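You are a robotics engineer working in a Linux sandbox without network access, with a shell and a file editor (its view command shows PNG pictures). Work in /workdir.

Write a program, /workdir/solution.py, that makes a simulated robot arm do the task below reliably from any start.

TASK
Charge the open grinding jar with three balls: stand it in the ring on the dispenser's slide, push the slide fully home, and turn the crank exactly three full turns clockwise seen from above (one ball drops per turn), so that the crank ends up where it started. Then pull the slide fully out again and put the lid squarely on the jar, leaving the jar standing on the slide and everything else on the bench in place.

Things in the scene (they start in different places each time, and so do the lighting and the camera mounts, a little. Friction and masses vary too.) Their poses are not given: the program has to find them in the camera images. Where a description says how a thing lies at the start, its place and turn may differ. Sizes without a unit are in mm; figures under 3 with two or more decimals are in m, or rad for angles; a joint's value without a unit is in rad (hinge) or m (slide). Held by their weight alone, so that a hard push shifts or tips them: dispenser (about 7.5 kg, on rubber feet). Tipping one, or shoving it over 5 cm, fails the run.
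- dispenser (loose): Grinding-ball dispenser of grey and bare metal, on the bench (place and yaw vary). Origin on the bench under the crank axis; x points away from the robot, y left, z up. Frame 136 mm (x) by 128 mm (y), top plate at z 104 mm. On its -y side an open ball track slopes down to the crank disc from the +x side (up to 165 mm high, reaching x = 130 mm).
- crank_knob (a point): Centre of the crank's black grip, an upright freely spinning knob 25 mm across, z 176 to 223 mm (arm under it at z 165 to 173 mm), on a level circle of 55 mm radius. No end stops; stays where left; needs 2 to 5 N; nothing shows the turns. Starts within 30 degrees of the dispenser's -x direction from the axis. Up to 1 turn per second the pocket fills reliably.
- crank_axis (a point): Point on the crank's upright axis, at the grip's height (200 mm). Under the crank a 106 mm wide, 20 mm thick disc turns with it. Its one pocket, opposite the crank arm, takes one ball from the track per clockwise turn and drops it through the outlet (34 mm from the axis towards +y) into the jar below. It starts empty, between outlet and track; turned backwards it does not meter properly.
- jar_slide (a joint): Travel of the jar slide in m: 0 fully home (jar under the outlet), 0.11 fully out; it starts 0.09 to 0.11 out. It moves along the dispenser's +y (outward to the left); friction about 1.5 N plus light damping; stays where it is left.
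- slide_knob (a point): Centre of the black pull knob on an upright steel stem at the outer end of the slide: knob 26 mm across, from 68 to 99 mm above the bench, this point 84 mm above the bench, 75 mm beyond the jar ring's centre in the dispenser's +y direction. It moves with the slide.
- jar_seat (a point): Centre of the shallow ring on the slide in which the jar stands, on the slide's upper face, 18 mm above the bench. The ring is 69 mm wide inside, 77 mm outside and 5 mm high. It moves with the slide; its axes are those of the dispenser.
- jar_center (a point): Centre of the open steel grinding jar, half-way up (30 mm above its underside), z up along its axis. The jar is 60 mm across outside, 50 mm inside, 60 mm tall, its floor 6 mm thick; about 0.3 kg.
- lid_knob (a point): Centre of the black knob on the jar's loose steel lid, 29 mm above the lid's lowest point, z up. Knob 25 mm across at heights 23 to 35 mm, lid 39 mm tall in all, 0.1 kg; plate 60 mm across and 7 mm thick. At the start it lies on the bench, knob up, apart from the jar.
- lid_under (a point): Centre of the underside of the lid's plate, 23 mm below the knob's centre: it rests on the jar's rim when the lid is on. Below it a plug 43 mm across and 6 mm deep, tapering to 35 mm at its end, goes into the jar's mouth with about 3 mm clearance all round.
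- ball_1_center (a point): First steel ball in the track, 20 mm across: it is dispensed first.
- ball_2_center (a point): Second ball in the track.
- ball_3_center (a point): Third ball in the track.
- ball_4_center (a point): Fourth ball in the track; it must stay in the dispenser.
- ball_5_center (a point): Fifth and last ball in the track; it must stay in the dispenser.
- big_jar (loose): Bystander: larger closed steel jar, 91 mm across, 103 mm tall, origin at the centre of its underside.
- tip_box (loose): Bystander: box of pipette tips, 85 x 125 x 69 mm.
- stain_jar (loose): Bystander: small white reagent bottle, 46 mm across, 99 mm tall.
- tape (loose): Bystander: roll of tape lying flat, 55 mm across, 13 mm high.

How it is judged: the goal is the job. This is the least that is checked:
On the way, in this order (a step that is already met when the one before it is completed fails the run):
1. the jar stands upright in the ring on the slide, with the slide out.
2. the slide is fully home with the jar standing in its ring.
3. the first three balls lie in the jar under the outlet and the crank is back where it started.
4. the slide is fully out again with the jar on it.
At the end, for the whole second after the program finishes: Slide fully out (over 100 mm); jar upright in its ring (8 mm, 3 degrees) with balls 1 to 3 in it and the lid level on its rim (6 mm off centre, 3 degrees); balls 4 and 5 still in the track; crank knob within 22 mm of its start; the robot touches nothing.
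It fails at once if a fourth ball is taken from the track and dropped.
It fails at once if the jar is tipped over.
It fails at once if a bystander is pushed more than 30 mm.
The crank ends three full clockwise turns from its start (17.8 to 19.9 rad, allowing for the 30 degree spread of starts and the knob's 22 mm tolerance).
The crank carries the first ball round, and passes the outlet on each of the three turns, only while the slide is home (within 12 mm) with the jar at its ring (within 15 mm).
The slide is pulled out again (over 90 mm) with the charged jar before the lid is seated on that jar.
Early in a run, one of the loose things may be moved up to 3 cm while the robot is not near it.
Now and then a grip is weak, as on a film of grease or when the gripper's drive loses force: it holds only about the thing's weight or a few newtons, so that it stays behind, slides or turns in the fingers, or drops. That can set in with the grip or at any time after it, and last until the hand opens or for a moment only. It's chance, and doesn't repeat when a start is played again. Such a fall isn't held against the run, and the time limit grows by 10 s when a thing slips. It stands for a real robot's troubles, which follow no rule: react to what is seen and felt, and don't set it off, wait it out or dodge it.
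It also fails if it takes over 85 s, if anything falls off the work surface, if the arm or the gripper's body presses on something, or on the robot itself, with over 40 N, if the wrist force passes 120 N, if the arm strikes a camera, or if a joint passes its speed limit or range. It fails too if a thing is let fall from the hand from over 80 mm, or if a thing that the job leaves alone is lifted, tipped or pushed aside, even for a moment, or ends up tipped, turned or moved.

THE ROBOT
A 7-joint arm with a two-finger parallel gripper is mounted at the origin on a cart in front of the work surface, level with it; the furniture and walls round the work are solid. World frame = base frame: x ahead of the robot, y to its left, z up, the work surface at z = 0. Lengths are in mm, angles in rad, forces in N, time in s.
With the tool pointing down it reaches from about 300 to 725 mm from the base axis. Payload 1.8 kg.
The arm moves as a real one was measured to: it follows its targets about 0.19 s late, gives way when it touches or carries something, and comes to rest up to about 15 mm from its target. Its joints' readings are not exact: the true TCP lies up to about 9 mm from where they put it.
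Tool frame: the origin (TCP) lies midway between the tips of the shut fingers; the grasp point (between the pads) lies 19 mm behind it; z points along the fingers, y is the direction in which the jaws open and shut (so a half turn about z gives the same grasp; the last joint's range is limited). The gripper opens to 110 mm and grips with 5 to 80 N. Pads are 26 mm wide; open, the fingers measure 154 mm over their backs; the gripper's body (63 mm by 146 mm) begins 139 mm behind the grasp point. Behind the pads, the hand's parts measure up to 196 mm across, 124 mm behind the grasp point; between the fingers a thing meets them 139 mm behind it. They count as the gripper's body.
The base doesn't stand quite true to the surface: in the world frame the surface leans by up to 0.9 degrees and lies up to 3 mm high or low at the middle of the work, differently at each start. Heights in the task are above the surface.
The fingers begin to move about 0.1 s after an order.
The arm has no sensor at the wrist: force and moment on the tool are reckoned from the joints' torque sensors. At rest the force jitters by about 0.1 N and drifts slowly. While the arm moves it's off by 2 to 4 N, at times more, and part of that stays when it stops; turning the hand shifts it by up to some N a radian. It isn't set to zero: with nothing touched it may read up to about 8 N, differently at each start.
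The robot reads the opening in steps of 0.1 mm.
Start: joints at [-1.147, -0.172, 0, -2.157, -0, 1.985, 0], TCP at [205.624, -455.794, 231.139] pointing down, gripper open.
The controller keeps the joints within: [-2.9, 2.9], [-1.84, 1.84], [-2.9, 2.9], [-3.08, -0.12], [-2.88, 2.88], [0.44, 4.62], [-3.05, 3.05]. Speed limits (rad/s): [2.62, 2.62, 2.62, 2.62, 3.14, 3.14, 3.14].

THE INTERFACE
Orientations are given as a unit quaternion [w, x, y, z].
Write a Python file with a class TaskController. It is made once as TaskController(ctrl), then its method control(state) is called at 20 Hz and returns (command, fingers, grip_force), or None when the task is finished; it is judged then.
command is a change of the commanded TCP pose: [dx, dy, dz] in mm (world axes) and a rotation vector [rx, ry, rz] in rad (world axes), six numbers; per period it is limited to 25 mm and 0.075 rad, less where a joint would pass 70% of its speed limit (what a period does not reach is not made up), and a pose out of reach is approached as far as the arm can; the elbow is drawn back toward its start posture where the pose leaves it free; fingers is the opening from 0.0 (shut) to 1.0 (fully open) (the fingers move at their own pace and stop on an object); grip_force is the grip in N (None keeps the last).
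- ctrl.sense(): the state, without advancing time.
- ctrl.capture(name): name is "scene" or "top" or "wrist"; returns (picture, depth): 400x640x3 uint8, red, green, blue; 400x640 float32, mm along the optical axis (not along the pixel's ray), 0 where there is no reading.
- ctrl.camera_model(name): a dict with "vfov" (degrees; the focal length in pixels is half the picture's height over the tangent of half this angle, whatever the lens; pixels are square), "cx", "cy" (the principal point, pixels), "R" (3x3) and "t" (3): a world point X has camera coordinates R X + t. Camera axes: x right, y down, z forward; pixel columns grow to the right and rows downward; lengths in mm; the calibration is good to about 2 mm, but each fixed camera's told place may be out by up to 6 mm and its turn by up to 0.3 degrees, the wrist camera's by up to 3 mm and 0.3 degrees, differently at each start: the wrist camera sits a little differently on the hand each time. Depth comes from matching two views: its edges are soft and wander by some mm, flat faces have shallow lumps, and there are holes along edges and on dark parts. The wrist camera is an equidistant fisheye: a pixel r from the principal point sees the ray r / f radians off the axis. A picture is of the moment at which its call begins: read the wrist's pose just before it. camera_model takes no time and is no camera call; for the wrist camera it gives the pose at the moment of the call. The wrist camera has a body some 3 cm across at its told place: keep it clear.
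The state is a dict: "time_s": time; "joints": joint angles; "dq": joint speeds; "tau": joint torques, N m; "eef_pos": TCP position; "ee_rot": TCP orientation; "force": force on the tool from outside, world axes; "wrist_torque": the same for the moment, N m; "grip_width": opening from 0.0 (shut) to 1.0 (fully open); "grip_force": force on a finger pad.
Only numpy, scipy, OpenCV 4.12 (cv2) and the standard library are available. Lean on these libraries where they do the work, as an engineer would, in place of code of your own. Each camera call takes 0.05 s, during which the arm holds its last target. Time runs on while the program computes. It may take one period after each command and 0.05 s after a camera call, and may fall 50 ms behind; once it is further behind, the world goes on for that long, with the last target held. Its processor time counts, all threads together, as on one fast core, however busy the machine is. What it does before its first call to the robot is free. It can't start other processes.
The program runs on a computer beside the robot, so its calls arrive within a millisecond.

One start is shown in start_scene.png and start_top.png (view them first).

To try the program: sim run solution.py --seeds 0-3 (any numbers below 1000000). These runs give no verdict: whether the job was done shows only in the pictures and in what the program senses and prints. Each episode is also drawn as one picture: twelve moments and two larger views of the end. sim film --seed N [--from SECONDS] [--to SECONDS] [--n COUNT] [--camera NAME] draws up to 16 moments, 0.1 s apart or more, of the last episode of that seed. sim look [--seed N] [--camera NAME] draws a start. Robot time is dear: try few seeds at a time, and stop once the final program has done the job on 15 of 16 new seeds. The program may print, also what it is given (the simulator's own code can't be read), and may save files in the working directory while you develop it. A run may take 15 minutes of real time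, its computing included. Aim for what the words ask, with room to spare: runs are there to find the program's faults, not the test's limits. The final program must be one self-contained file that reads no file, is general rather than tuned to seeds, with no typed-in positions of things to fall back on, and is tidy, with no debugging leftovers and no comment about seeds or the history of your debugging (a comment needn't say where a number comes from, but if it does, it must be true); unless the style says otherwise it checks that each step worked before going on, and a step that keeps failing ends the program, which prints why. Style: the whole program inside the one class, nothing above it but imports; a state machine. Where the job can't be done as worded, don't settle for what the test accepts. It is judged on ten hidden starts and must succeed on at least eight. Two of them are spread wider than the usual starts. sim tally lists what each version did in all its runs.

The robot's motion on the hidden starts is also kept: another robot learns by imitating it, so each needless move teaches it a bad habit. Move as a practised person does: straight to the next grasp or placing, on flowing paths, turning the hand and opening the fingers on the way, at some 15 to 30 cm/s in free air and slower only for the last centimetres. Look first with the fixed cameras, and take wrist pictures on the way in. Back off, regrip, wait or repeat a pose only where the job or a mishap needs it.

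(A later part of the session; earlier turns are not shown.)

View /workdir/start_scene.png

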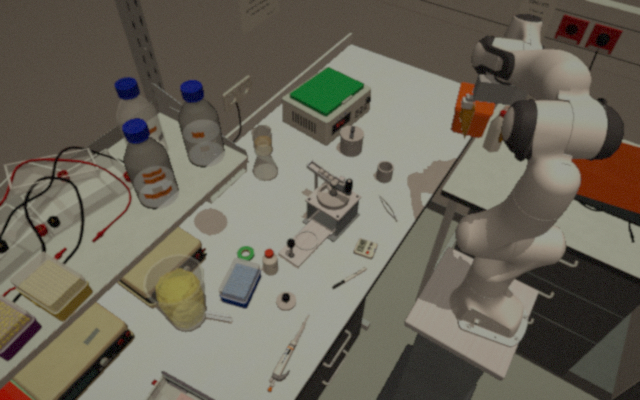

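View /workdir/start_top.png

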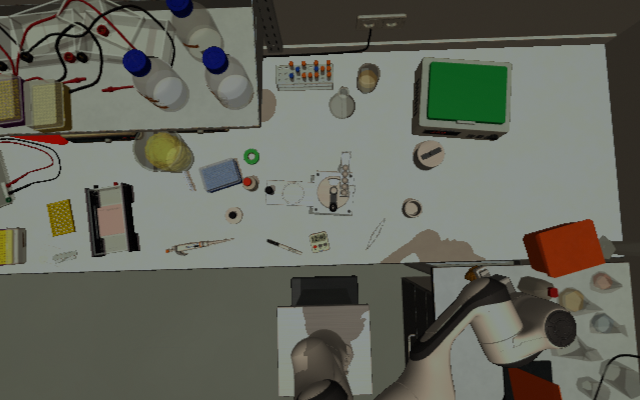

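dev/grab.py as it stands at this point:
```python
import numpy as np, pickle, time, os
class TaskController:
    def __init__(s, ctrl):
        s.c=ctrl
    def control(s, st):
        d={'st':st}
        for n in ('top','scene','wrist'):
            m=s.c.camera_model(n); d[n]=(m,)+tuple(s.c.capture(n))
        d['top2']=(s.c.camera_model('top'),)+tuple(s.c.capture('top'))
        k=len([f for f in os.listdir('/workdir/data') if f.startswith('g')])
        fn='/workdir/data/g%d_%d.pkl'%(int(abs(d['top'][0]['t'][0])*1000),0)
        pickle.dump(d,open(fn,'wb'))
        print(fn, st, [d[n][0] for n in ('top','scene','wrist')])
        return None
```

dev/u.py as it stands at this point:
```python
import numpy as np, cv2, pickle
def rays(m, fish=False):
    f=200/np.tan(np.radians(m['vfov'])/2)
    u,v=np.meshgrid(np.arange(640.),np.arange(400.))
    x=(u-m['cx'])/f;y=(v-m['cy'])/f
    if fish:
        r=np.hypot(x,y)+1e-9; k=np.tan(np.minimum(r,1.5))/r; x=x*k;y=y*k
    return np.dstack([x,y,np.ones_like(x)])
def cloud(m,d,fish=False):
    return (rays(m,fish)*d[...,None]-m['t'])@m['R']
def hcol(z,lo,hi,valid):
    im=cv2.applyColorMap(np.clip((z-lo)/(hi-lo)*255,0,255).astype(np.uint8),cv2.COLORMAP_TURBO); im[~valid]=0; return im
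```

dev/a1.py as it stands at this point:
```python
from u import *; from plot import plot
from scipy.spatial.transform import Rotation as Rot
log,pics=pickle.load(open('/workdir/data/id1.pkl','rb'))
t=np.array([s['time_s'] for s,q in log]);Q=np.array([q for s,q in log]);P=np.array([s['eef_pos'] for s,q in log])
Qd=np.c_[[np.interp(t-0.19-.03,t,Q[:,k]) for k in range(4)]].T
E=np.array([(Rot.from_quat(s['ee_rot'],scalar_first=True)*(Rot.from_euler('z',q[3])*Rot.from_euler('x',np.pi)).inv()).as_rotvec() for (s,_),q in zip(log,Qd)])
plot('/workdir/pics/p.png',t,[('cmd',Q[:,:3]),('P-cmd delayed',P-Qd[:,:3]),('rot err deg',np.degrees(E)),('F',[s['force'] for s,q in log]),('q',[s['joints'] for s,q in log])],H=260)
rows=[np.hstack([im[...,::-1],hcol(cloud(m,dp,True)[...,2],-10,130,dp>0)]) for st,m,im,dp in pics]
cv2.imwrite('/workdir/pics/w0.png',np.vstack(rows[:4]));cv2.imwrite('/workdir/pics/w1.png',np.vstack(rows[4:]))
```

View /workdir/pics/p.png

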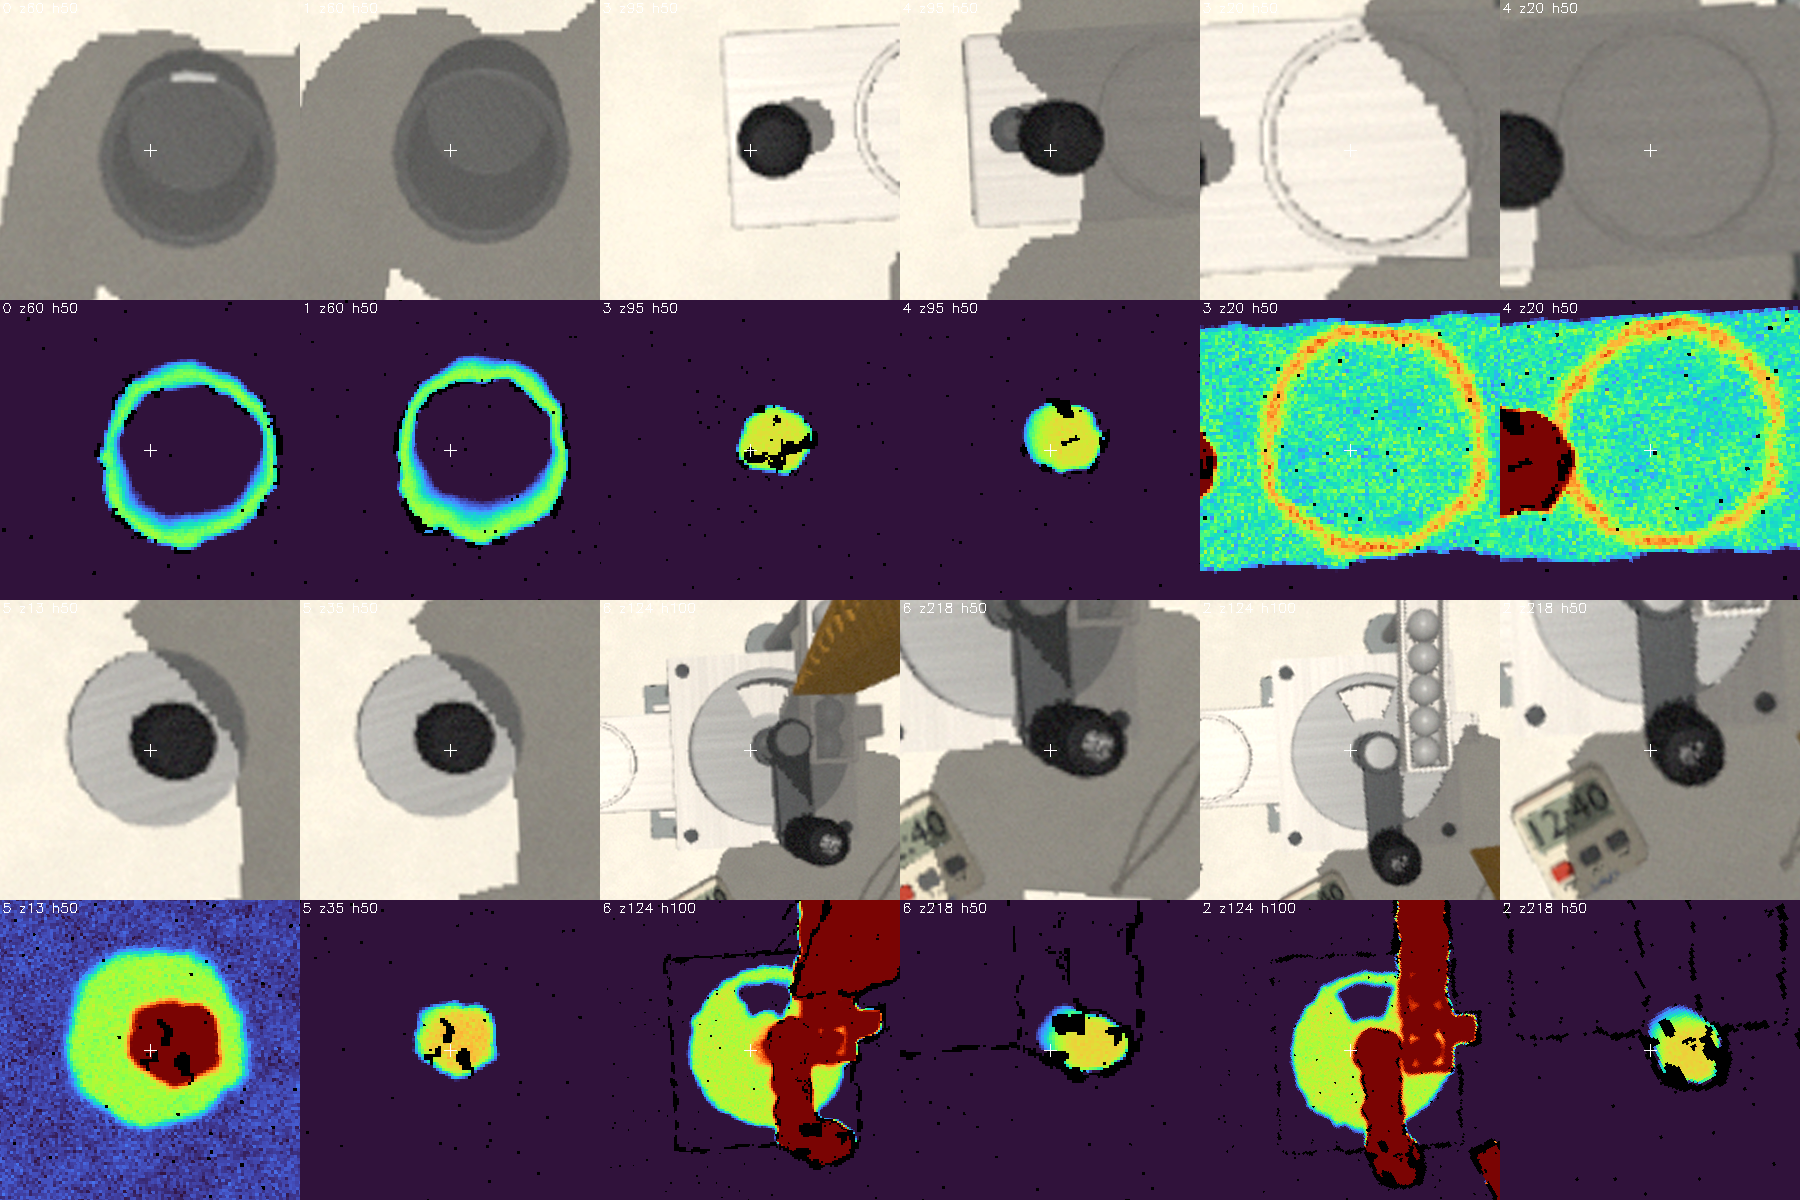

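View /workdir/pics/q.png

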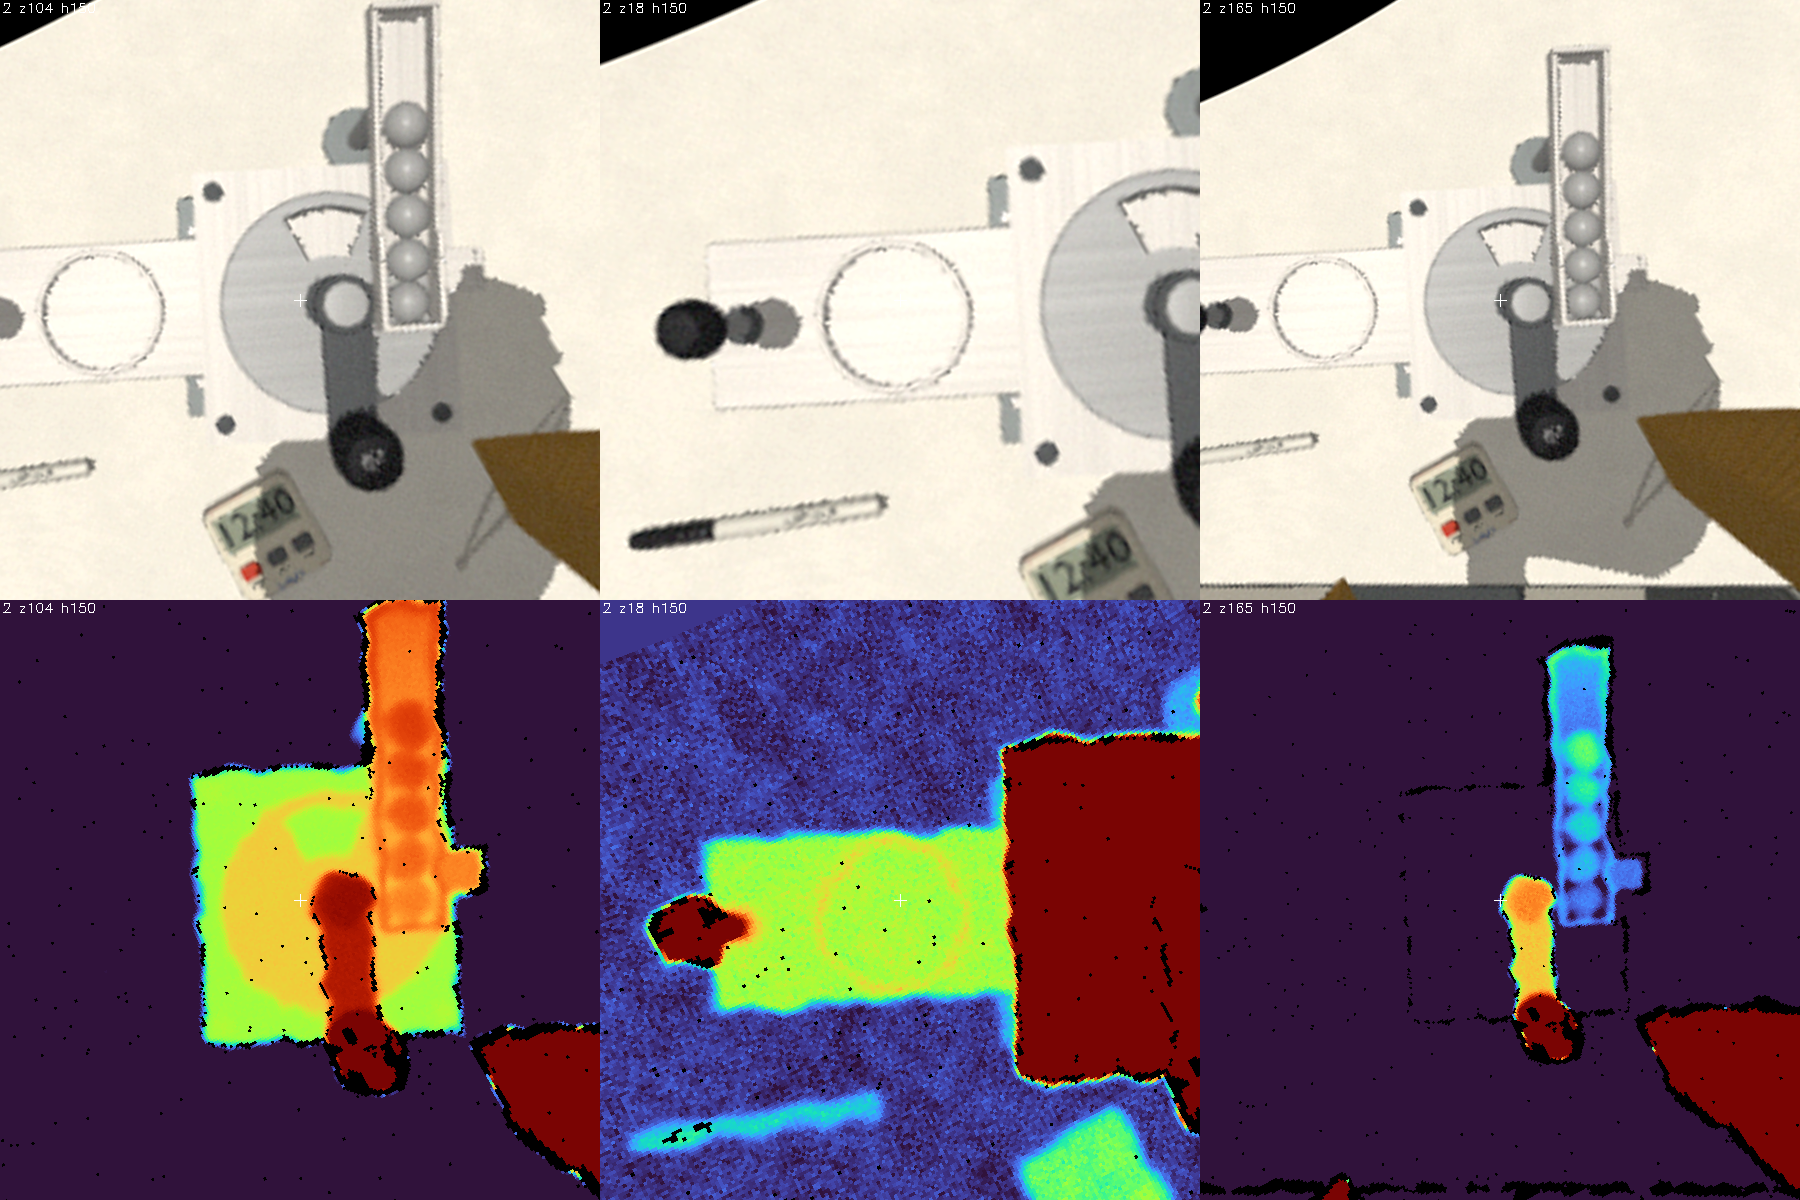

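```bash
cd /workdir; cat > dev/grab.py <<'E'
import numpy as np, pickle
class TaskController:
    def __init__(s, ctrl):
        s.c=ctrl
    def control(s, st):
        d={'st':st}
        for n in ('top','wrist'):
            m=s.c.camera_model(n); d[n]=(m,)+tuple(s.c.capture(n))
        d['top2']=(s.c.camera_model('top'),)+tuple(s.c.capture('top'))
        fn='/workdir/data/g%d_0.pkl'%(int(abs(d['top'][0]['t'][0])*1000))
        pickle.dump(d,open(fn,'wb'))
        print('FILE',fn)
        return None
E
sim run dev/grab.py --seeds 2-19 > data/out.txt; awk '/^seed [0-9]+: /{s=$2; sub(":","",s)} /FILE/{print "mv",$2,"data/top"s".pkl"}' data/out.txt | sh; mv data/g10358_0.pkl data/top0.pkl; mv data/g3732_0.pkl data/top1.pkl; ls data
cat > dev/a7.py <<'E'
from u import *
from scipy.spatial.transform import Rotation as Rot
T=[]
for k in range(20):
    d=pickle.load(open(f'/workdir/data/top{k}.pkl','rb'))
    m,im,dp=d['top'];P=cloud(m,dp)
    T.append(cv2.resize(hcol(cv2.medianBlur(P[...,2].astype('f4'),3),-10,110,dp>0)[110:280,180:480],None,fx=1.5,fy=1.5,interpolation=cv2.INTER_NEAREST))
cv2.imwrite('/workdir/pics/p.png',np.vstack([np.hstack(T[k:k+4]) for k in range(0,20,4)]))
for k in range(8):
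    d=pickle.load(open(f'/workdir/data/top{k}.pkl','rb'))
    m,im,dp=d['wrist'];st=d['st'];R=Rot.from_quat(st['ee_rot'],scalar_first=True).as_matrix()
    X=((cloud(m,dp,True)-st['eef_pos'])@R)[dp>0];X=X[(X[:,2]<15)&(np.abs(X[:,0])<60)&(np.abs(X[:,1])<130)]
    if k==0:
        print('cam',R.T@(-m['R'].T@m['t']-st['eef_pos']))
        for z in range(0,-200,-15):
            Y=X[(X[:,2]<z+5)&(X[:,2]>z-10)&(X[:,1]>0)]
            if len(Y):print(z,np.percentile(Y[:,0],[2,98]).round(0),np.percentile(Y[:,1],[2,98]).round(0))
    Y=X[(X[:,2]<-15)&(X[:,2]>-60)]
    print(k,[ (np.percentile(Y[Y[:,1]*s>0,1]*s,10).round(1),np.percentile(Y[Y[:,1]*s>0,0],70).round(1),np.percentile(X[X[:,1]*s>0,2],99.9).round(1)) for s in (1,-1)])
E
python3 dev/a7.py
```

View /workdir/pics/p.png

```text
arm.npy
id1.pkl
out.txt
qq.pkl
top0.pkl
top1.pkl
top10.pkl
top11.pkl
top12.pkl
top13.pkl
top14.pkl
top15.pkl
top16.pkl
top17.pkl
top18.pkl
top19.pkl
top2.pkl
top3.pkl
top4.pkl
top5.pkl
top6.pkl
top7.pkl
top8.pkl
top9.pkl
cam [  80.54253359   17.85361508 -220.66278498]
0 [-25.  10.] [57. 97.]
-15 [-18.  11.] [56. 87.]
-30 [-17.  12.] [56. 96.]
-45 [-23.  11.] [56. 88.]
-60 [-14.  12.] [56. 93.]
-75 [-13.  12.] [55. 96.]
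-90 [-13.  12.] [56. 94.]
-105 [-11.  12.] [56. 96.]
-120 [-11.  14.] [56. 96.]
-135 [-2. 14.] [58. 99.]
-150 [ 4. 21.] [ 6. 95.]
-165 [22. 25.] [ 1. 71.]
-180 [21. 25.] [ 3. 73.]
0 [(np.float64(56.0), np.float64(10.5), np.float64(-0.2)), (np.float64(53.5), np.float64(9.4), np.float64(6.2))]
1 [(np.float64(52.6), np.float64(11.1), np.float64(2.2)), (np.float64(55.6), np.float64(10.4), np.float64(3.1))]
2 [(np.float64(55.7), np.float64(10.1), np.float64(2.6)), (np.float64(53.2), np.float64(9.8), np.float64(4.4))]
3 [(np.float64(55.2), np.float64(11.7), np.float64(-0.4)), (np.float64(54.8), np.float64(11.5), np.float64(5.5))]
4 [(np.float64(55.2), np.float64(12.9), np.float64(1.2)), (np.float64(54.5), np.float64(11.8), np.float64(7.1))]
5 [(np.float64(56.7), np.float64(13.9), np.float64(1.1)), (np.float64(54.1), np.float64(13.3), np.float64(3.1))]
6 [(np.float64(56.2), np.float64(12.0), np.float64(1.1)), (np.float64(53.4), np.float64(11.5), np.float64(3.3))]
7 [(np.float64(54.7), np.float64(12.0), np.float64(1.5)), (np.float64(55.2), np.float64(10.7), np.float64(4.9))]
```

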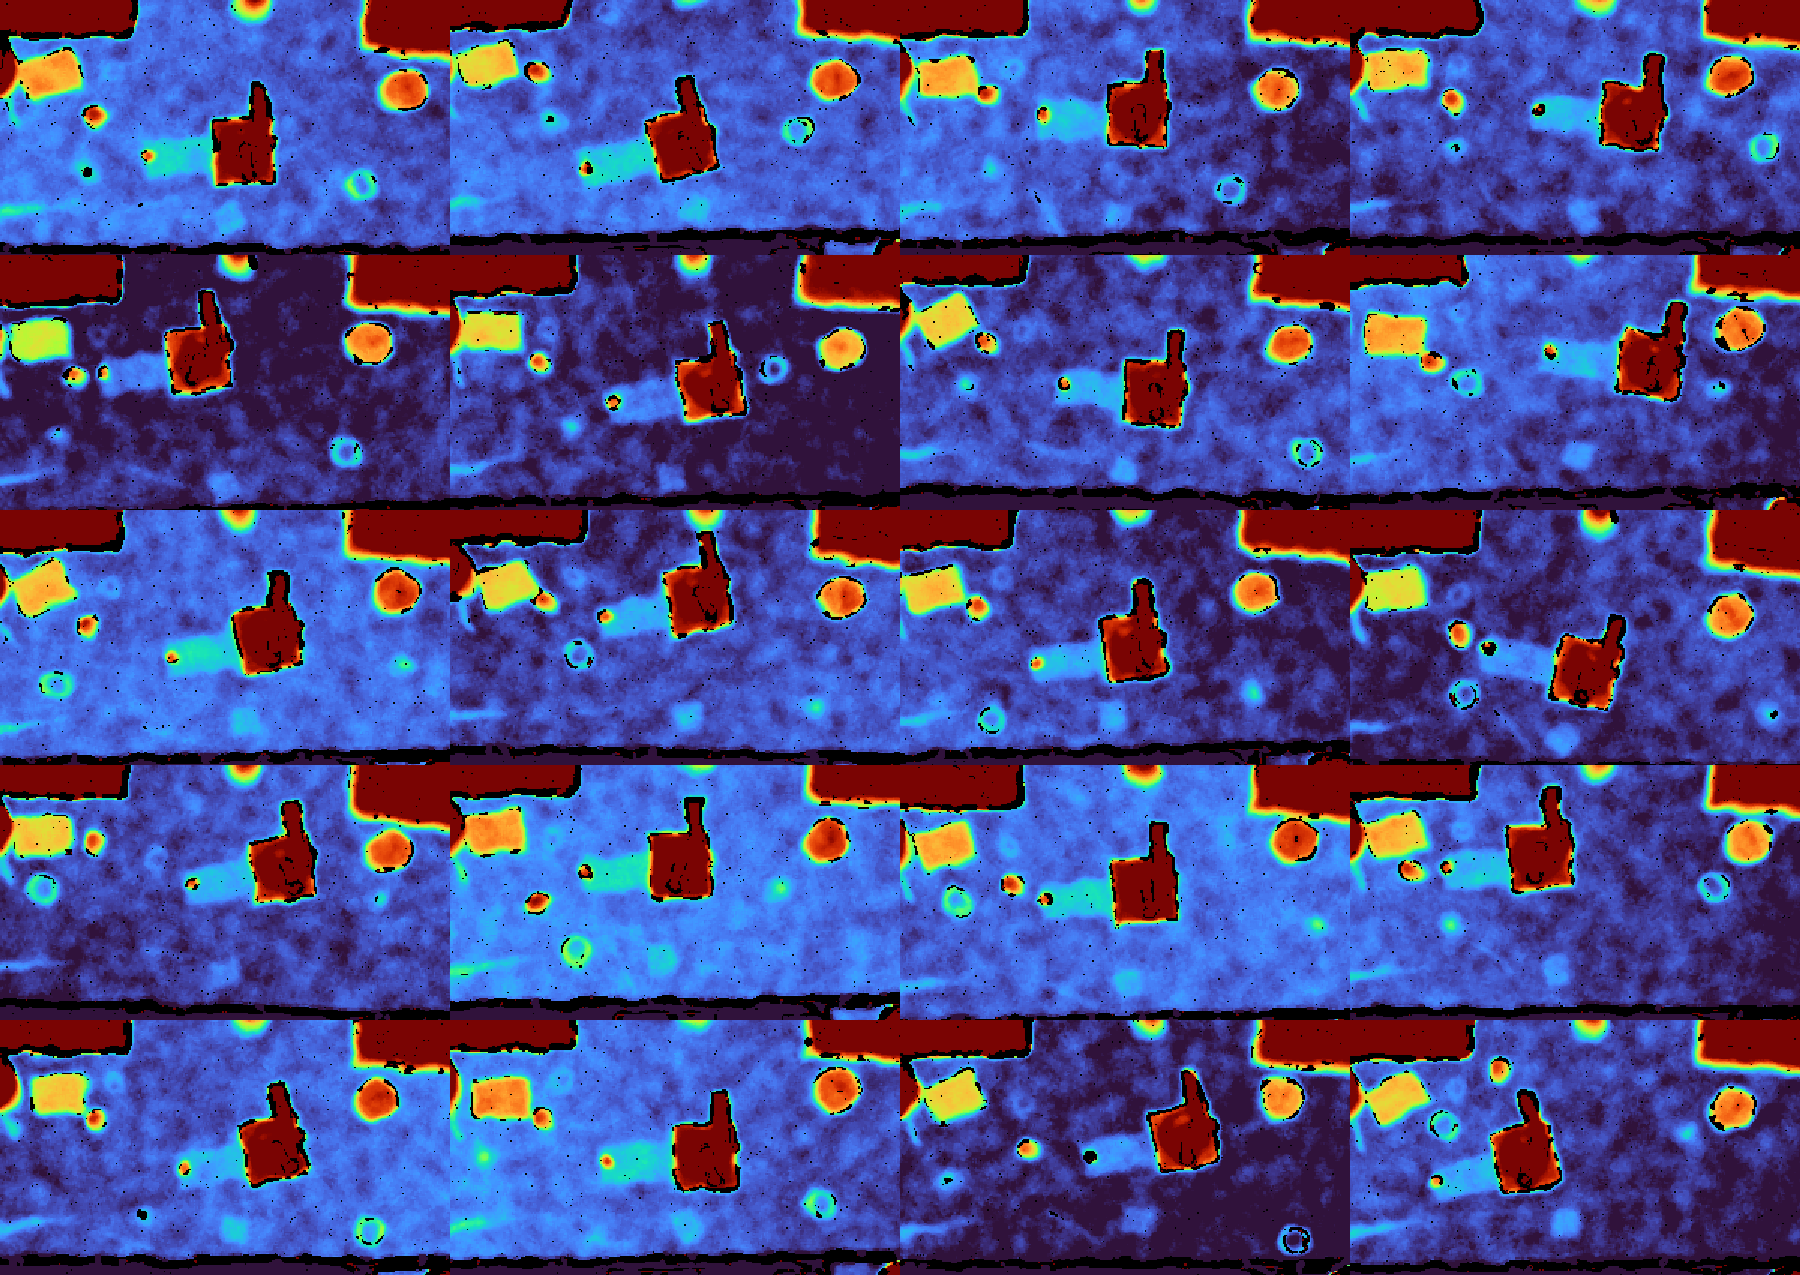

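```bash
cd /workdir; cat > dev/perc.py <<'E'
    # ------------------------------------------------------------------ pictures

    def _look(self, name):
        """Take a picture and express its depth as height above the bench."""
        state, cam = self.ctrl.sense(), self.ctrl.camera_model(name)
        rgb, depth = self.ctrl.capture(name)
        R, hand = np.asarray(cam["R"]), self._rotation(state).as_matrix()
        focal = 0.5 * depth.shape[0] / np.tan(np.radians(cam["vfov"]) / 2)
        centre, fisheye = np.array([cam["cx"], cam["cy"]]), name == "wrist"
        if name not in self.rays:
            pixel = (np.dstack(np.meshgrid(*map(np.arange, depth.shape[::-1]))) - centre) / focal
            if fisheye:
                angle = np.linalg.norm(pixel, axis=2, keepdims=True) + 1e-9
                pixel *= np.tan(angle) / angle
            self.rays[name] = np.dstack([pixel, np.ones(depth.shape)]).astype(np.float32)
        rays = self.rays[name]
        eye = -R.T @ cam["t"] - fisheye * self.camera_bias * hand[:, 1]
        depth = np.where(depth > 0, depth, np.float32(np.nan))

        points = (eye + (rays[::5, ::5] * depth[::5, ::5, None]) @ R).reshape(-1, 3)
        flat = (np.abs(points[:, 2]) < 35) & (np.hypot(*points[:, :2].T) > self.REACH[0])
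        flat &= np.hypot(*(points[:, :2] - eye[:2]).T) < (330 if fisheye else 550)
        design, z = np.c_[points[flat, :2], np.ones(flat.sum())], points[flat, 2]
        plane = np.array([0.0, 0.0, np.percentile(z, 35) if len(z) else 0.0])
        for band in (9, 6, 4, 2.5, 2.5) if fisheye else (20, 12, 9):
            near = np.abs(z - design @ plane) < band
            if near.sum() > 100:
                plane = np.linalg.lstsq(design[near], z[near], rcond=None)[0]
        up = np.array([-plane[0], -plane[1], 1.0])
        height = depth * (rays @ (R @ up).astype(np.float32)) + np.float32(eye @ up - plane[2])
        return SimpleNamespace(
            R=R, eye=eye, focal=focal, centre=centre, fisheye=fisheye, rays=rays, depth=depth,
            height=height, up=up, plane=plane if fisheye else np.zeros(3), hand=hand,
            tcp=np.array(state["eef_pos"]), grey=rgb.max(axis=2).astype(np.float32))

    @staticmethod
    def _grid(half, cell):
        """x and y offsets of a square grid (rows along x)."""
        steps = np.arange(-round(half / cell), round(half / cell) + 1) * float(cell)
        return np.meshgrid(steps, steps, indexing="ij")

    @staticmethod
    def _sample(view, x, y, level):
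        """Height and brightness seen along the rays through points `level` above the bench."""
        p = (np.dstack([x, y, view.plane[0] * x + view.plane[1] * y + view.plane[2] + level])
             - view.eye) @ view.R.T
        r = np.hypot(p[..., 0], p[..., 1]) + 1e-9
        scale = view.focal * (np.arctan2(r, p[..., 2]) / r if view.fisheye else 1 / p[..., 2])
        uv = (view.centre + p[..., :2] * scale[..., None]).astype(np.float32)
        return (cv2.remap(view.height, uv, None, cv2.INTER_NEAREST, borderValue=np.nan),
                cv2.remap(view.grey, uv, None, cv2.INTER_LINEAR, borderMode=cv2.BORDER_REPLICATE))

    @staticmethod
    def _correlate(image, kernel):
        return cv2.filter2D(image.astype(np.float32), -1, kernel.astype(np.float32),
                            borderType=cv2.BORDER_CONSTANT)

    def _band_mean(self, image, cell, inner, outer):
        """Mean of the valid readings in a circular band round every cell."""
        r = np.hypot(*self._grid(outer, cell))
        band, valid = (r >= inner) & (r <= outer), np.isfinite(image)
        count = self._correlate(valid, band)
        mean = self._correlate(np.where(valid, image, 0), band) / np.maximum(count, 1)
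        return np.where(count > 0.15 * band.sum(), mean, np.nan)

    # ------------------------------------------------------------------ overhead camera

    def _bench_grid(self, cell):
        x, y = np.mgrid[self.REACH[0] - 60:self.REACH[1] + 90:cell, -self.REACH[1]:self.REACH[1]:cell]
        return x, y, np.abs(np.hypot(x, y) - np.mean(self.REACH)) < np.ptp(self.REACH) / 2 + 20

    def _spot_dispenser(self, view):
        """Crank axis (x, y), yaw and slide knob (x, y) from above, or None."""
        def tall(x, y):
            h = self._sample(view, x, y, self.PLATE_TOP + 6)[0]
            return np.where(np.isnan(h), np.nan, (h > 70) * 1.0)

        x, y, reachable = self._bench_grid(6)
        body = tall(x, y)
        score = self._band_mean(body, 6, 0, 62) - self._band_mean(body, 6, 92, 112)
        best = np.argmax(np.nan_to_num(score) * reachable)
        dx, dy = self._grid(175, 3)
        x, y = x.flat[best] + dx, y.flat[best] + dy
        body = np.nan_to_num(2 * tall(x, y) - 1).astype(np.float32)
        tx, ty = self._grid(150, 3)
        fits = []
        for yaw in np.radians(np.arange(-60, 61, 4)):
            u, v = tx * np.cos(yaw) + ty * np.sin(yaw), ty * np.cos(yaw) - tx * np.sin(yaw)
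            outside = np.minimum(np.maximum(np.abs(u) - 68, np.abs(v) - 64),
                                 np.maximum(np.abs(u - 65) - 65, np.abs(v - self.TRACK_Y) - 15))
            model = (np.clip(-outside / 2, -1, 1) * (np.abs(outside) < 15)).astype(np.float32)
            match = cv2.matchTemplate(body, model, cv2.TM_CCORR) / np.abs(model).sum()
            i, j = np.add(np.unravel_index(match.argmax(), match.shape), len(tx) // 2)
            fits.append((match.max(), yaw, x[i, j], y[i, j]))
        quality, yaw, *axis = max(fits)
        if quality < 0.5:
            return None

        guess = axis + self._outward(yaw)[:2] * (self.KNOB_HOME + 0.9 * self.TRAVEL)
        dx, dy = self._grid(55, 1.5)
        grey = self._sample(view, guess[0] + dx, guess[1] + dy, 88)[1]
        core = self._band_mean(grey, 1.5, 0, 12)
        best = np.argmin(np.where(np.hypot(dx, dy) < 32, core, np.inf))
        if core.flat[best] > 0.45 * np.percentile(grey, 75):
            return None
        knob = guess + (dx.flat[best], dy.flat[best])
        return np.array(axis), np.arctan2(axis[0] - knob[0], knob[1] - axis[1]), knob

    def _off_dispenser(self, x, y):
        """Where a loose thing can stand without overlapping the dispenser or its slide."""
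        out = self._outward(self.yaw)
        along = (x - self.axis[0]) * out[0] + (y - self.axis[1]) * out[1]
        across = (x - self.axis[0]) * out[1] - (y - self.axis[1]) * out[0]
        return ((np.abs(across) > np.where(along < 85, 85, 55))
                | (along < -80) | (along > self.KNOB_HOME + self.TRAVEL + 15))

    def _spot_jar(self, view):
        """The open jar from above: a dark, raised ring round a hollow."""
        x, y, reachable = self._bench_grid(3)
        h, grey = self._sample(view, x, y, 45)
        rim = self._band_mean(np.clip(h, -10, 40), 3, 20, 31)
        score = rim - self._band_mean(np.clip(h, -10, 15), 3, 42, 52)
        score += 0.7 * np.minimum(rim - self._band_mean(h, 3, 0, 11), 15)
        score += 20 * (1 - self._band_mean(grey, 3, 18, 30) / self._band_mean(grey, 3, 38, 50))
        low = self._band_mean(np.where(np.isnan(h), np.nan, h > 65), 3, 0, 34) < 0.04
        score = np.nan_to_num(score) * (low & reachable & self._off_dispenser(x, y))
        self._dbg = score
        best = score.argmax()
        return np.array([x.flat[best], y.flat[best], self.JAR.top]) if score.flat[best] > 20 else None

    def _spot_lid(self, view):
        """The lid from above: a low black dot with brighter metal all round it."""
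        x, y, reachable = self._bench_grid(3)
        h, grey = self._sample(view, x, y, 35)
        dx, dy = self._grid(27, 3)
        band = np.abs(np.hypot(dx, dy) - 21) <= 3
        sector = np.floor(np.arctan2(dy, dx) / (np.pi / 4)) % 8
        around = np.min([self._correlate(grey, band & (sector == k)) / (band & (sector == k)).sum()
                         for k in range(8)], axis=0)
        score = 1 - self._band_mean(grey, 3, 0, 10) / (around + 1)
        rise = self._band_mean(h, 3, 0, 24)
        score = np.nan_to_num(score) * ((rise > 3) & (rise < 35) & reachable & self._off_dispenser(x, y))
        self._dbg = score
        best = score.argmax()
        return np.array([x.flat[best], y.flat[best], self.LID.top]) if score.flat[best] > 0.35 else None

E
cat > dev/a8.py <<'E'
from u import *; import time,sys
from types import SimpleNamespace
from scipy.spatial.transform import Rotation
exec('''class T:
    REACH=(300,725);PLATE_TOP=104;TRACK_Y=-34;KNOB_HOME=109;TRAVEL=110;JAR=SimpleNamespace(top=60);LID=SimpleNamespace(top=13)
    rays={};camera_bias=0
    _rotation=staticmethod(lambda s:Rotation.from_quat(s['ee_rot'],scalar_first=True))
    _outward=staticmethod(lambda a:np.array([-np.sin(a),np.cos(a),0]))
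'''+open('/workdir/dev/perc.py').read())
ims=[]
for k in range(20):
  d=pickle.load(open(f'/workdir/data/top{k}.pkl','rb'))
  for nm in ('top','top2'):
    c=T();c.ctrl=SimpleNamespace(sense=lambda:d['st'],camera_model=lambda n:d[nm][0],capture=lambda n:d[nm][1:])
    t0=time.time();v=c._look('top');t1=time.time();r=c._spot_dispenser(v);t2=time.time()
    if r is None: print(k,'no disp');continue
    c.axis,c.yaw,kn=r;out=[];pts=[(c.axis,110),(kn,88)]
    for f in (c._spot_jar,c._spot_lid):
        p=f(v);s=c._dbg.copy();b=s.max();x,y,_=c._bench_grid(3);i=s.argmax();s[np.hypot(x-x.flat[i],y-y.flat[i])<40]=0
        out.append('%s %.2f/%.2f'%(None if p is None else p[:2],b,s.max()))
        if p is not None:pts.append((p[:2],40))
    print(k,c.axis,round(np.degrees(c.yaw),1),round(np.linalg.norm(kn-c.axis)-109),out,np.diff([t0,t1,t2,time.time()]).round(3))
  im=d['top'][1][...,::-1].copy()
  for (p,z),col in zip(pts,[(0,0,255),(0,255,255),(0,255,0),(255,0,255)]):
    q=v.R@(np.r_[p,z]-v.eye);u=v.centre+v.focal*q[:2]/q[2];cv2.circle(im,tuple(int(a*8) for a in u),12*8,col,1,cv2.LINE_AA,3)
  ims.append(cv2.resize(im[110:280,180:480],None,fx=1.5,fy=1.5))
cv2.imwrite('/workdir/pics/p.png',np.vstack([np.hstack(ims[k:k+4]) for k in range(0,20,4)]))
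E
OMP_NUM_THREADS=1 python3 dev/a8.py
```

View /workdir/pics/p.png

```text
0 [507. -65.] 3.6 97 ['[ 435 -326] 49.55/23.11', '[462 286] 0.85/0.29'] [0.017 0.04  0.103]
0 [507. -62.] 3.4 93 ['[ 435 -329] 50.39/26.22', '[462 286] 0.85/0.29'] [0.008 0.036 0.101]
1 [486. -56.] 14.0 107 ['[ 513 -314] 49.37/23.54', '[549 235] 0.87/0.32'] [0.009 0.036 0.102]
1 [489. -56.] 14.8 108 ['[ 513 -314] 47.28/19.13', '[549 235] 0.87/0.32'] [0.008 0.036 0.102]
2 [567. -65.] -1.1 100 ['[ 396 -269] 45.61/27.20', '[462 265] 0.76/0.41'] [0.008 0.036 0.1  ]
2 [567. -65.] -1.1 100 ['[ 396 -266] 44.78/25.94', '[462 265] 0.77/0.27'] [0.008 0.036 0.097]
3 [ 555. -158.] -5.8 89 ['[ 489 -461] 52.44/24.09', '[498 238] 0.77/0.39'] [0.008 0.036 0.105]
3 [ 558. -158.] -4.9 89 ['[ 492 -461] 52.24/25.66', '[498 238] 0.77/0.39'] [0.008 0.036 0.1  ]
4 [612.  10.] 6.2 95 ['[ 402 -308] 50.14/33.96', '[465 325] 0.85/0.42'] [0.008 0.035 0.099]
4 [609.  10.] 5.3 95 ['[ 405 -305] 48.92/29.80', '[465 325] 0.85/0.39'] [0.008 0.035 0.098]
5 [ 534. -116.] 9.4 104 ['[ 576 -263] 47.92/26.99', '[459 190] 0.80/0.48'] [0.008 0.035 0.1  ]
5 [ 534. -116.] 9.4 104 ['[ 579 -263] 47.07/27.81', '[459 190] 0.80/0.46'] [0.008 0.034 0.1  ]
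6 [ 516. -110.] -4.6 92 ['[ 393 -458] 49.90/24.02', '[525 313] 0.70/0.34'] [0.008 0.035 0.101]
6 [ 516. -110.] -4.6 92 ['[ 390 -458] 49.52/20.41', '[525 313] 0.70/0.34'] [0.008 0.036 0.099]
7 [ 567. -221.] -8.0 104 ['[540 175] 41.85/27.71', '[ 522 -386] 0.85/0.57'] [0.008 0.035 0.097]
7 [ 570. -221.] -7.2 104 ['[537 175] 43.81/26.41', '[ 522 -386] 0.85/0.34'] [0.008 0.035 0.098]
8 [ 543. -140.] 8.5 107 ['[459 328] 43.64/27.02', '[ 477 -455] 0.85/0.39'] [0.008 0.035 0.101]
8 [ 543. -140.] 8.7 107 ['[459 331] 43.46/26.25', '[ 477 -455] 0.85/0.32'] [0.008 0.036 0.1  ]
9 [636. -68.] 10.9 99 ['[510 196] 40.74/27.81', '[ 399 -344] 0.85/0.30'] [0.01  0.036 0.095]
9 [636. -65.] 11.1 96 ['[510 196] 42.36/26.05', '[ 399 -344] 0.85/0.30'] [0.008 0.035 0.098]
10 [519. -74.] 7.9 102 ['[366 247] 42.60/25.60', '[ 408 -350] 0.70/0.27'] [0.008 0.035 0.099]
10 [519. -74.] 7.9 102 ['[366 247] 45.84/29.14', '[ 408 -350] 0.70/0.32'] [0.008 0.035 0.099]
11 [483. -56.] -12.5 107 ['[435 208] 45.54/26.49', '[ 402 -470] 0.84/0.38'] [0.008 0.035 0.101]
11 [483. -56.] -12.5 107 ['[435 208] 44.63/23.92', '[ 402 -470] 0.84/0.36'] [0.008 0.036 0.101]
12 [ 603. -164.] 11.5 89 ['[549 370] 49.98/25.13', '[ 546 -398] 0.86/0.40'] [0.009 0.036 0.102]
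12 [ 600. -167.] 10.5 91 ['[549 367] 50.00/25.14', '[ 546 -398] 0.86/0.39'] [0.008 0.037 0.104]
13 [588. -41.] 0.8 96 ['[411 193] 45.76/23.25', '[ 537 -263] 0.68/0.22'] [0.009 0.037 0.103]
13 [588. -41.] 0.8 96 ['[411 193] 43.15/23.60', '[ 537 -263] 0.68/0.22'] [0.008 0.036 0.099]
14 [561. -71.] 3.6 100 ['[552 343] 52.70/29.23', '[ 483 -455] 0.84/0.35'] [0.008 0.034 0.099]
14 [561. -71.] 3.6 100 ['[549 343] 51.67/26.68', '[ 483 -455] 0.84/0.35'] [0.008 0.034 0.1  ]
15 [618.  46.] 5.3 95 ['[ 555 -335] 48.29/24.60', '[477 250] 0.68/0.33'] [0.008 0.035 0.099]
15 [618.  46.] 5.3 95 ['[ 558 -335] 48.05/28.13', '[477 250] 0.68/0.34'] [0.009 0.035 0.1  ]
16 [ 531. -140.] 12.5 90 ['[ 348 -359] 51.00/19.76', '[387 154] 0.85/0.38'] [0.008 0.036 0.098]
16 [ 531. -140.] 12.5 90 ['[ 351 -359] 51.75/23.02', '[387 154] 0.84/0.38'] [0.008 0.035 0.097]
17 [504. -95.] 2.5 99 ['[ 396 -350] 51.43/25.35', '[519 397] 0.70/0.30'] [0.008 0.036 0.098]
17 [504. -95.] 2.5 99 ['[ 396 -350] 51.92/24.70', '[519 397] 0.70/0.30'] [0.008 0.035 0.098]
18 [ 567. -152.] 11.8 102 ['[ 339 -395] 51.19/26.62', '[486 379] 0.85/0.27'] [0.008 0.035 0.099]
18 no disp
19 [528.  73.] 13.5 89 ['[612 262] 45.11/25.49', '[ 579 -299] 0.85/0.27'] [0.009 0.035 0.101]
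19 [528.  73.] 13.5 89 ['[612 262] 45.81/23.48', '[ 579 -299] 0.85/0.35'] [0.008 0.036 0.105]
```

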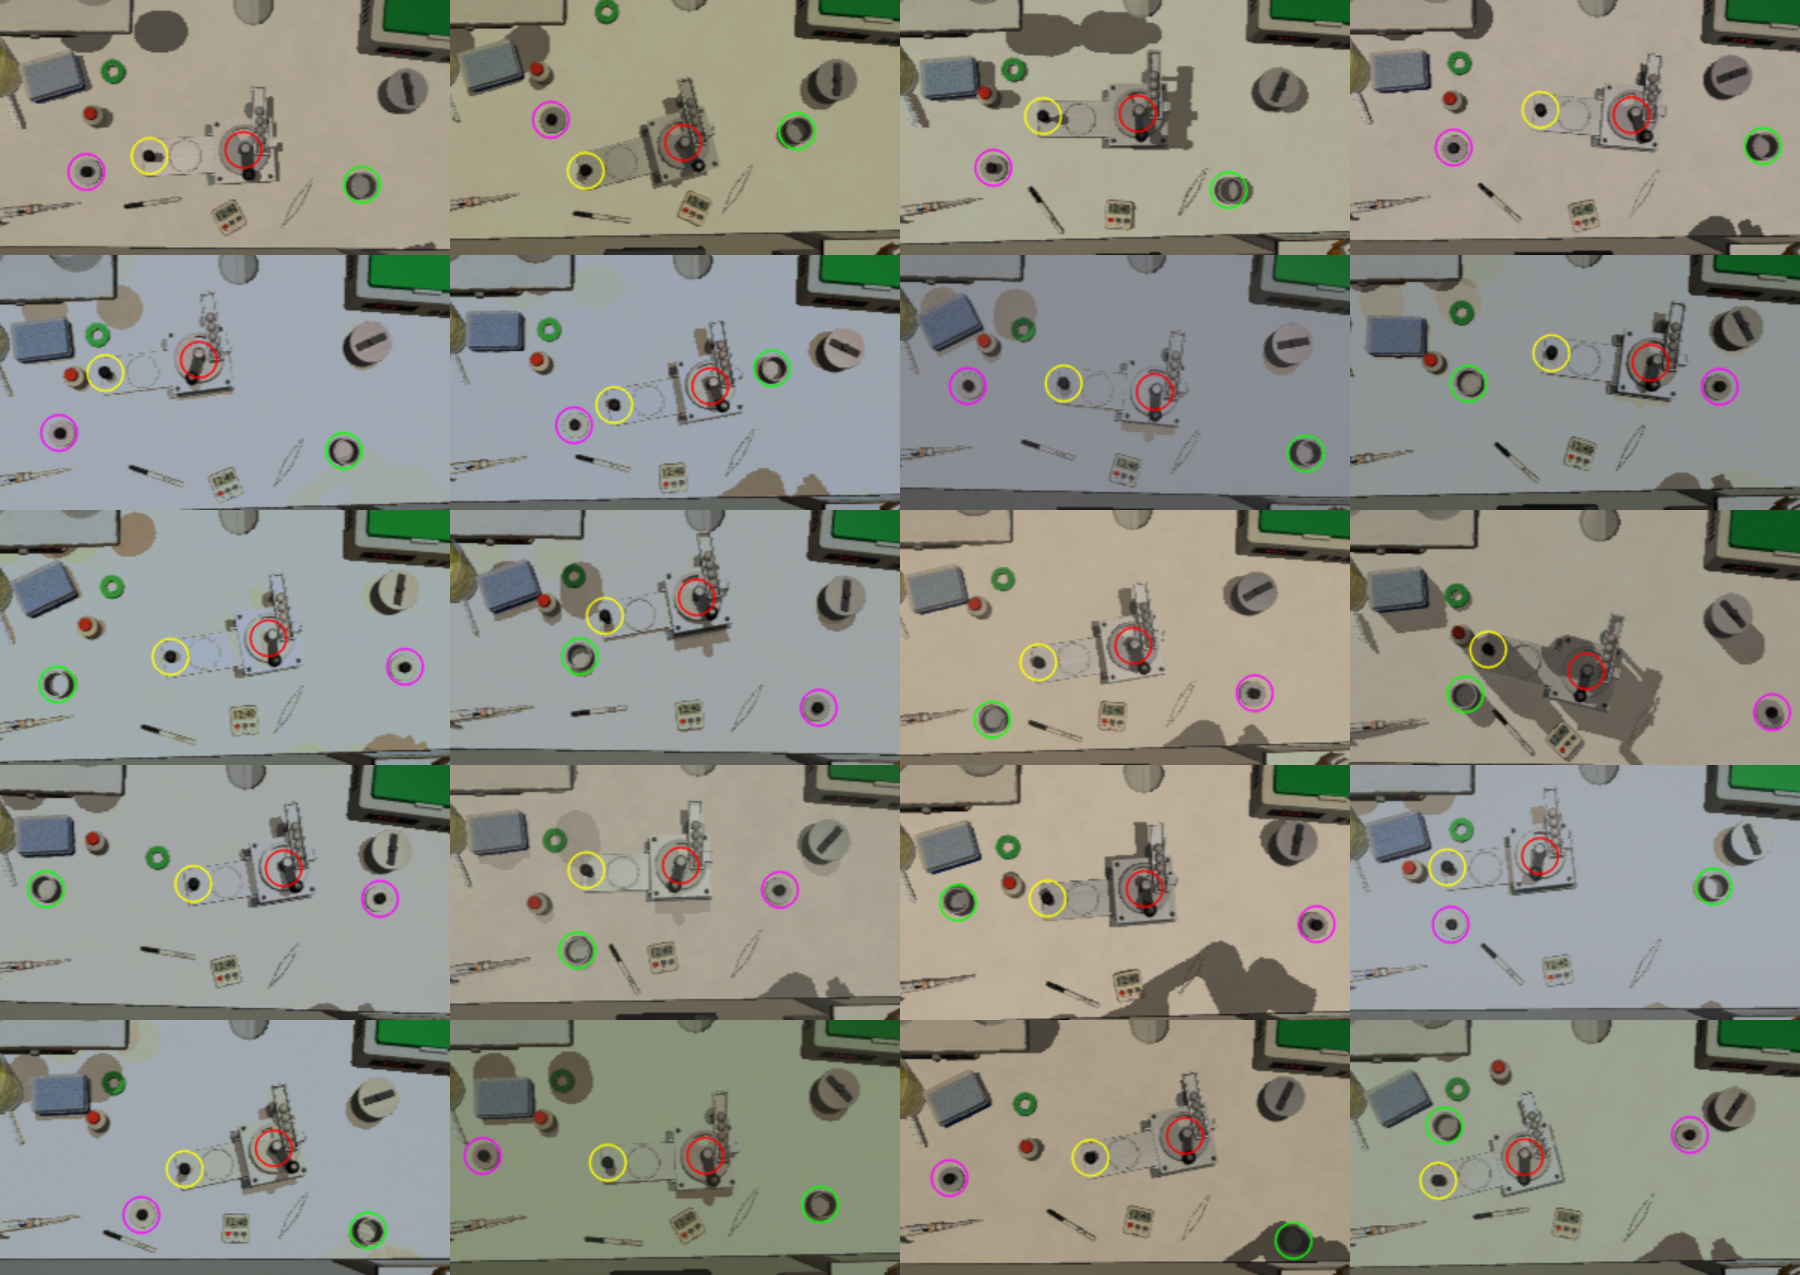

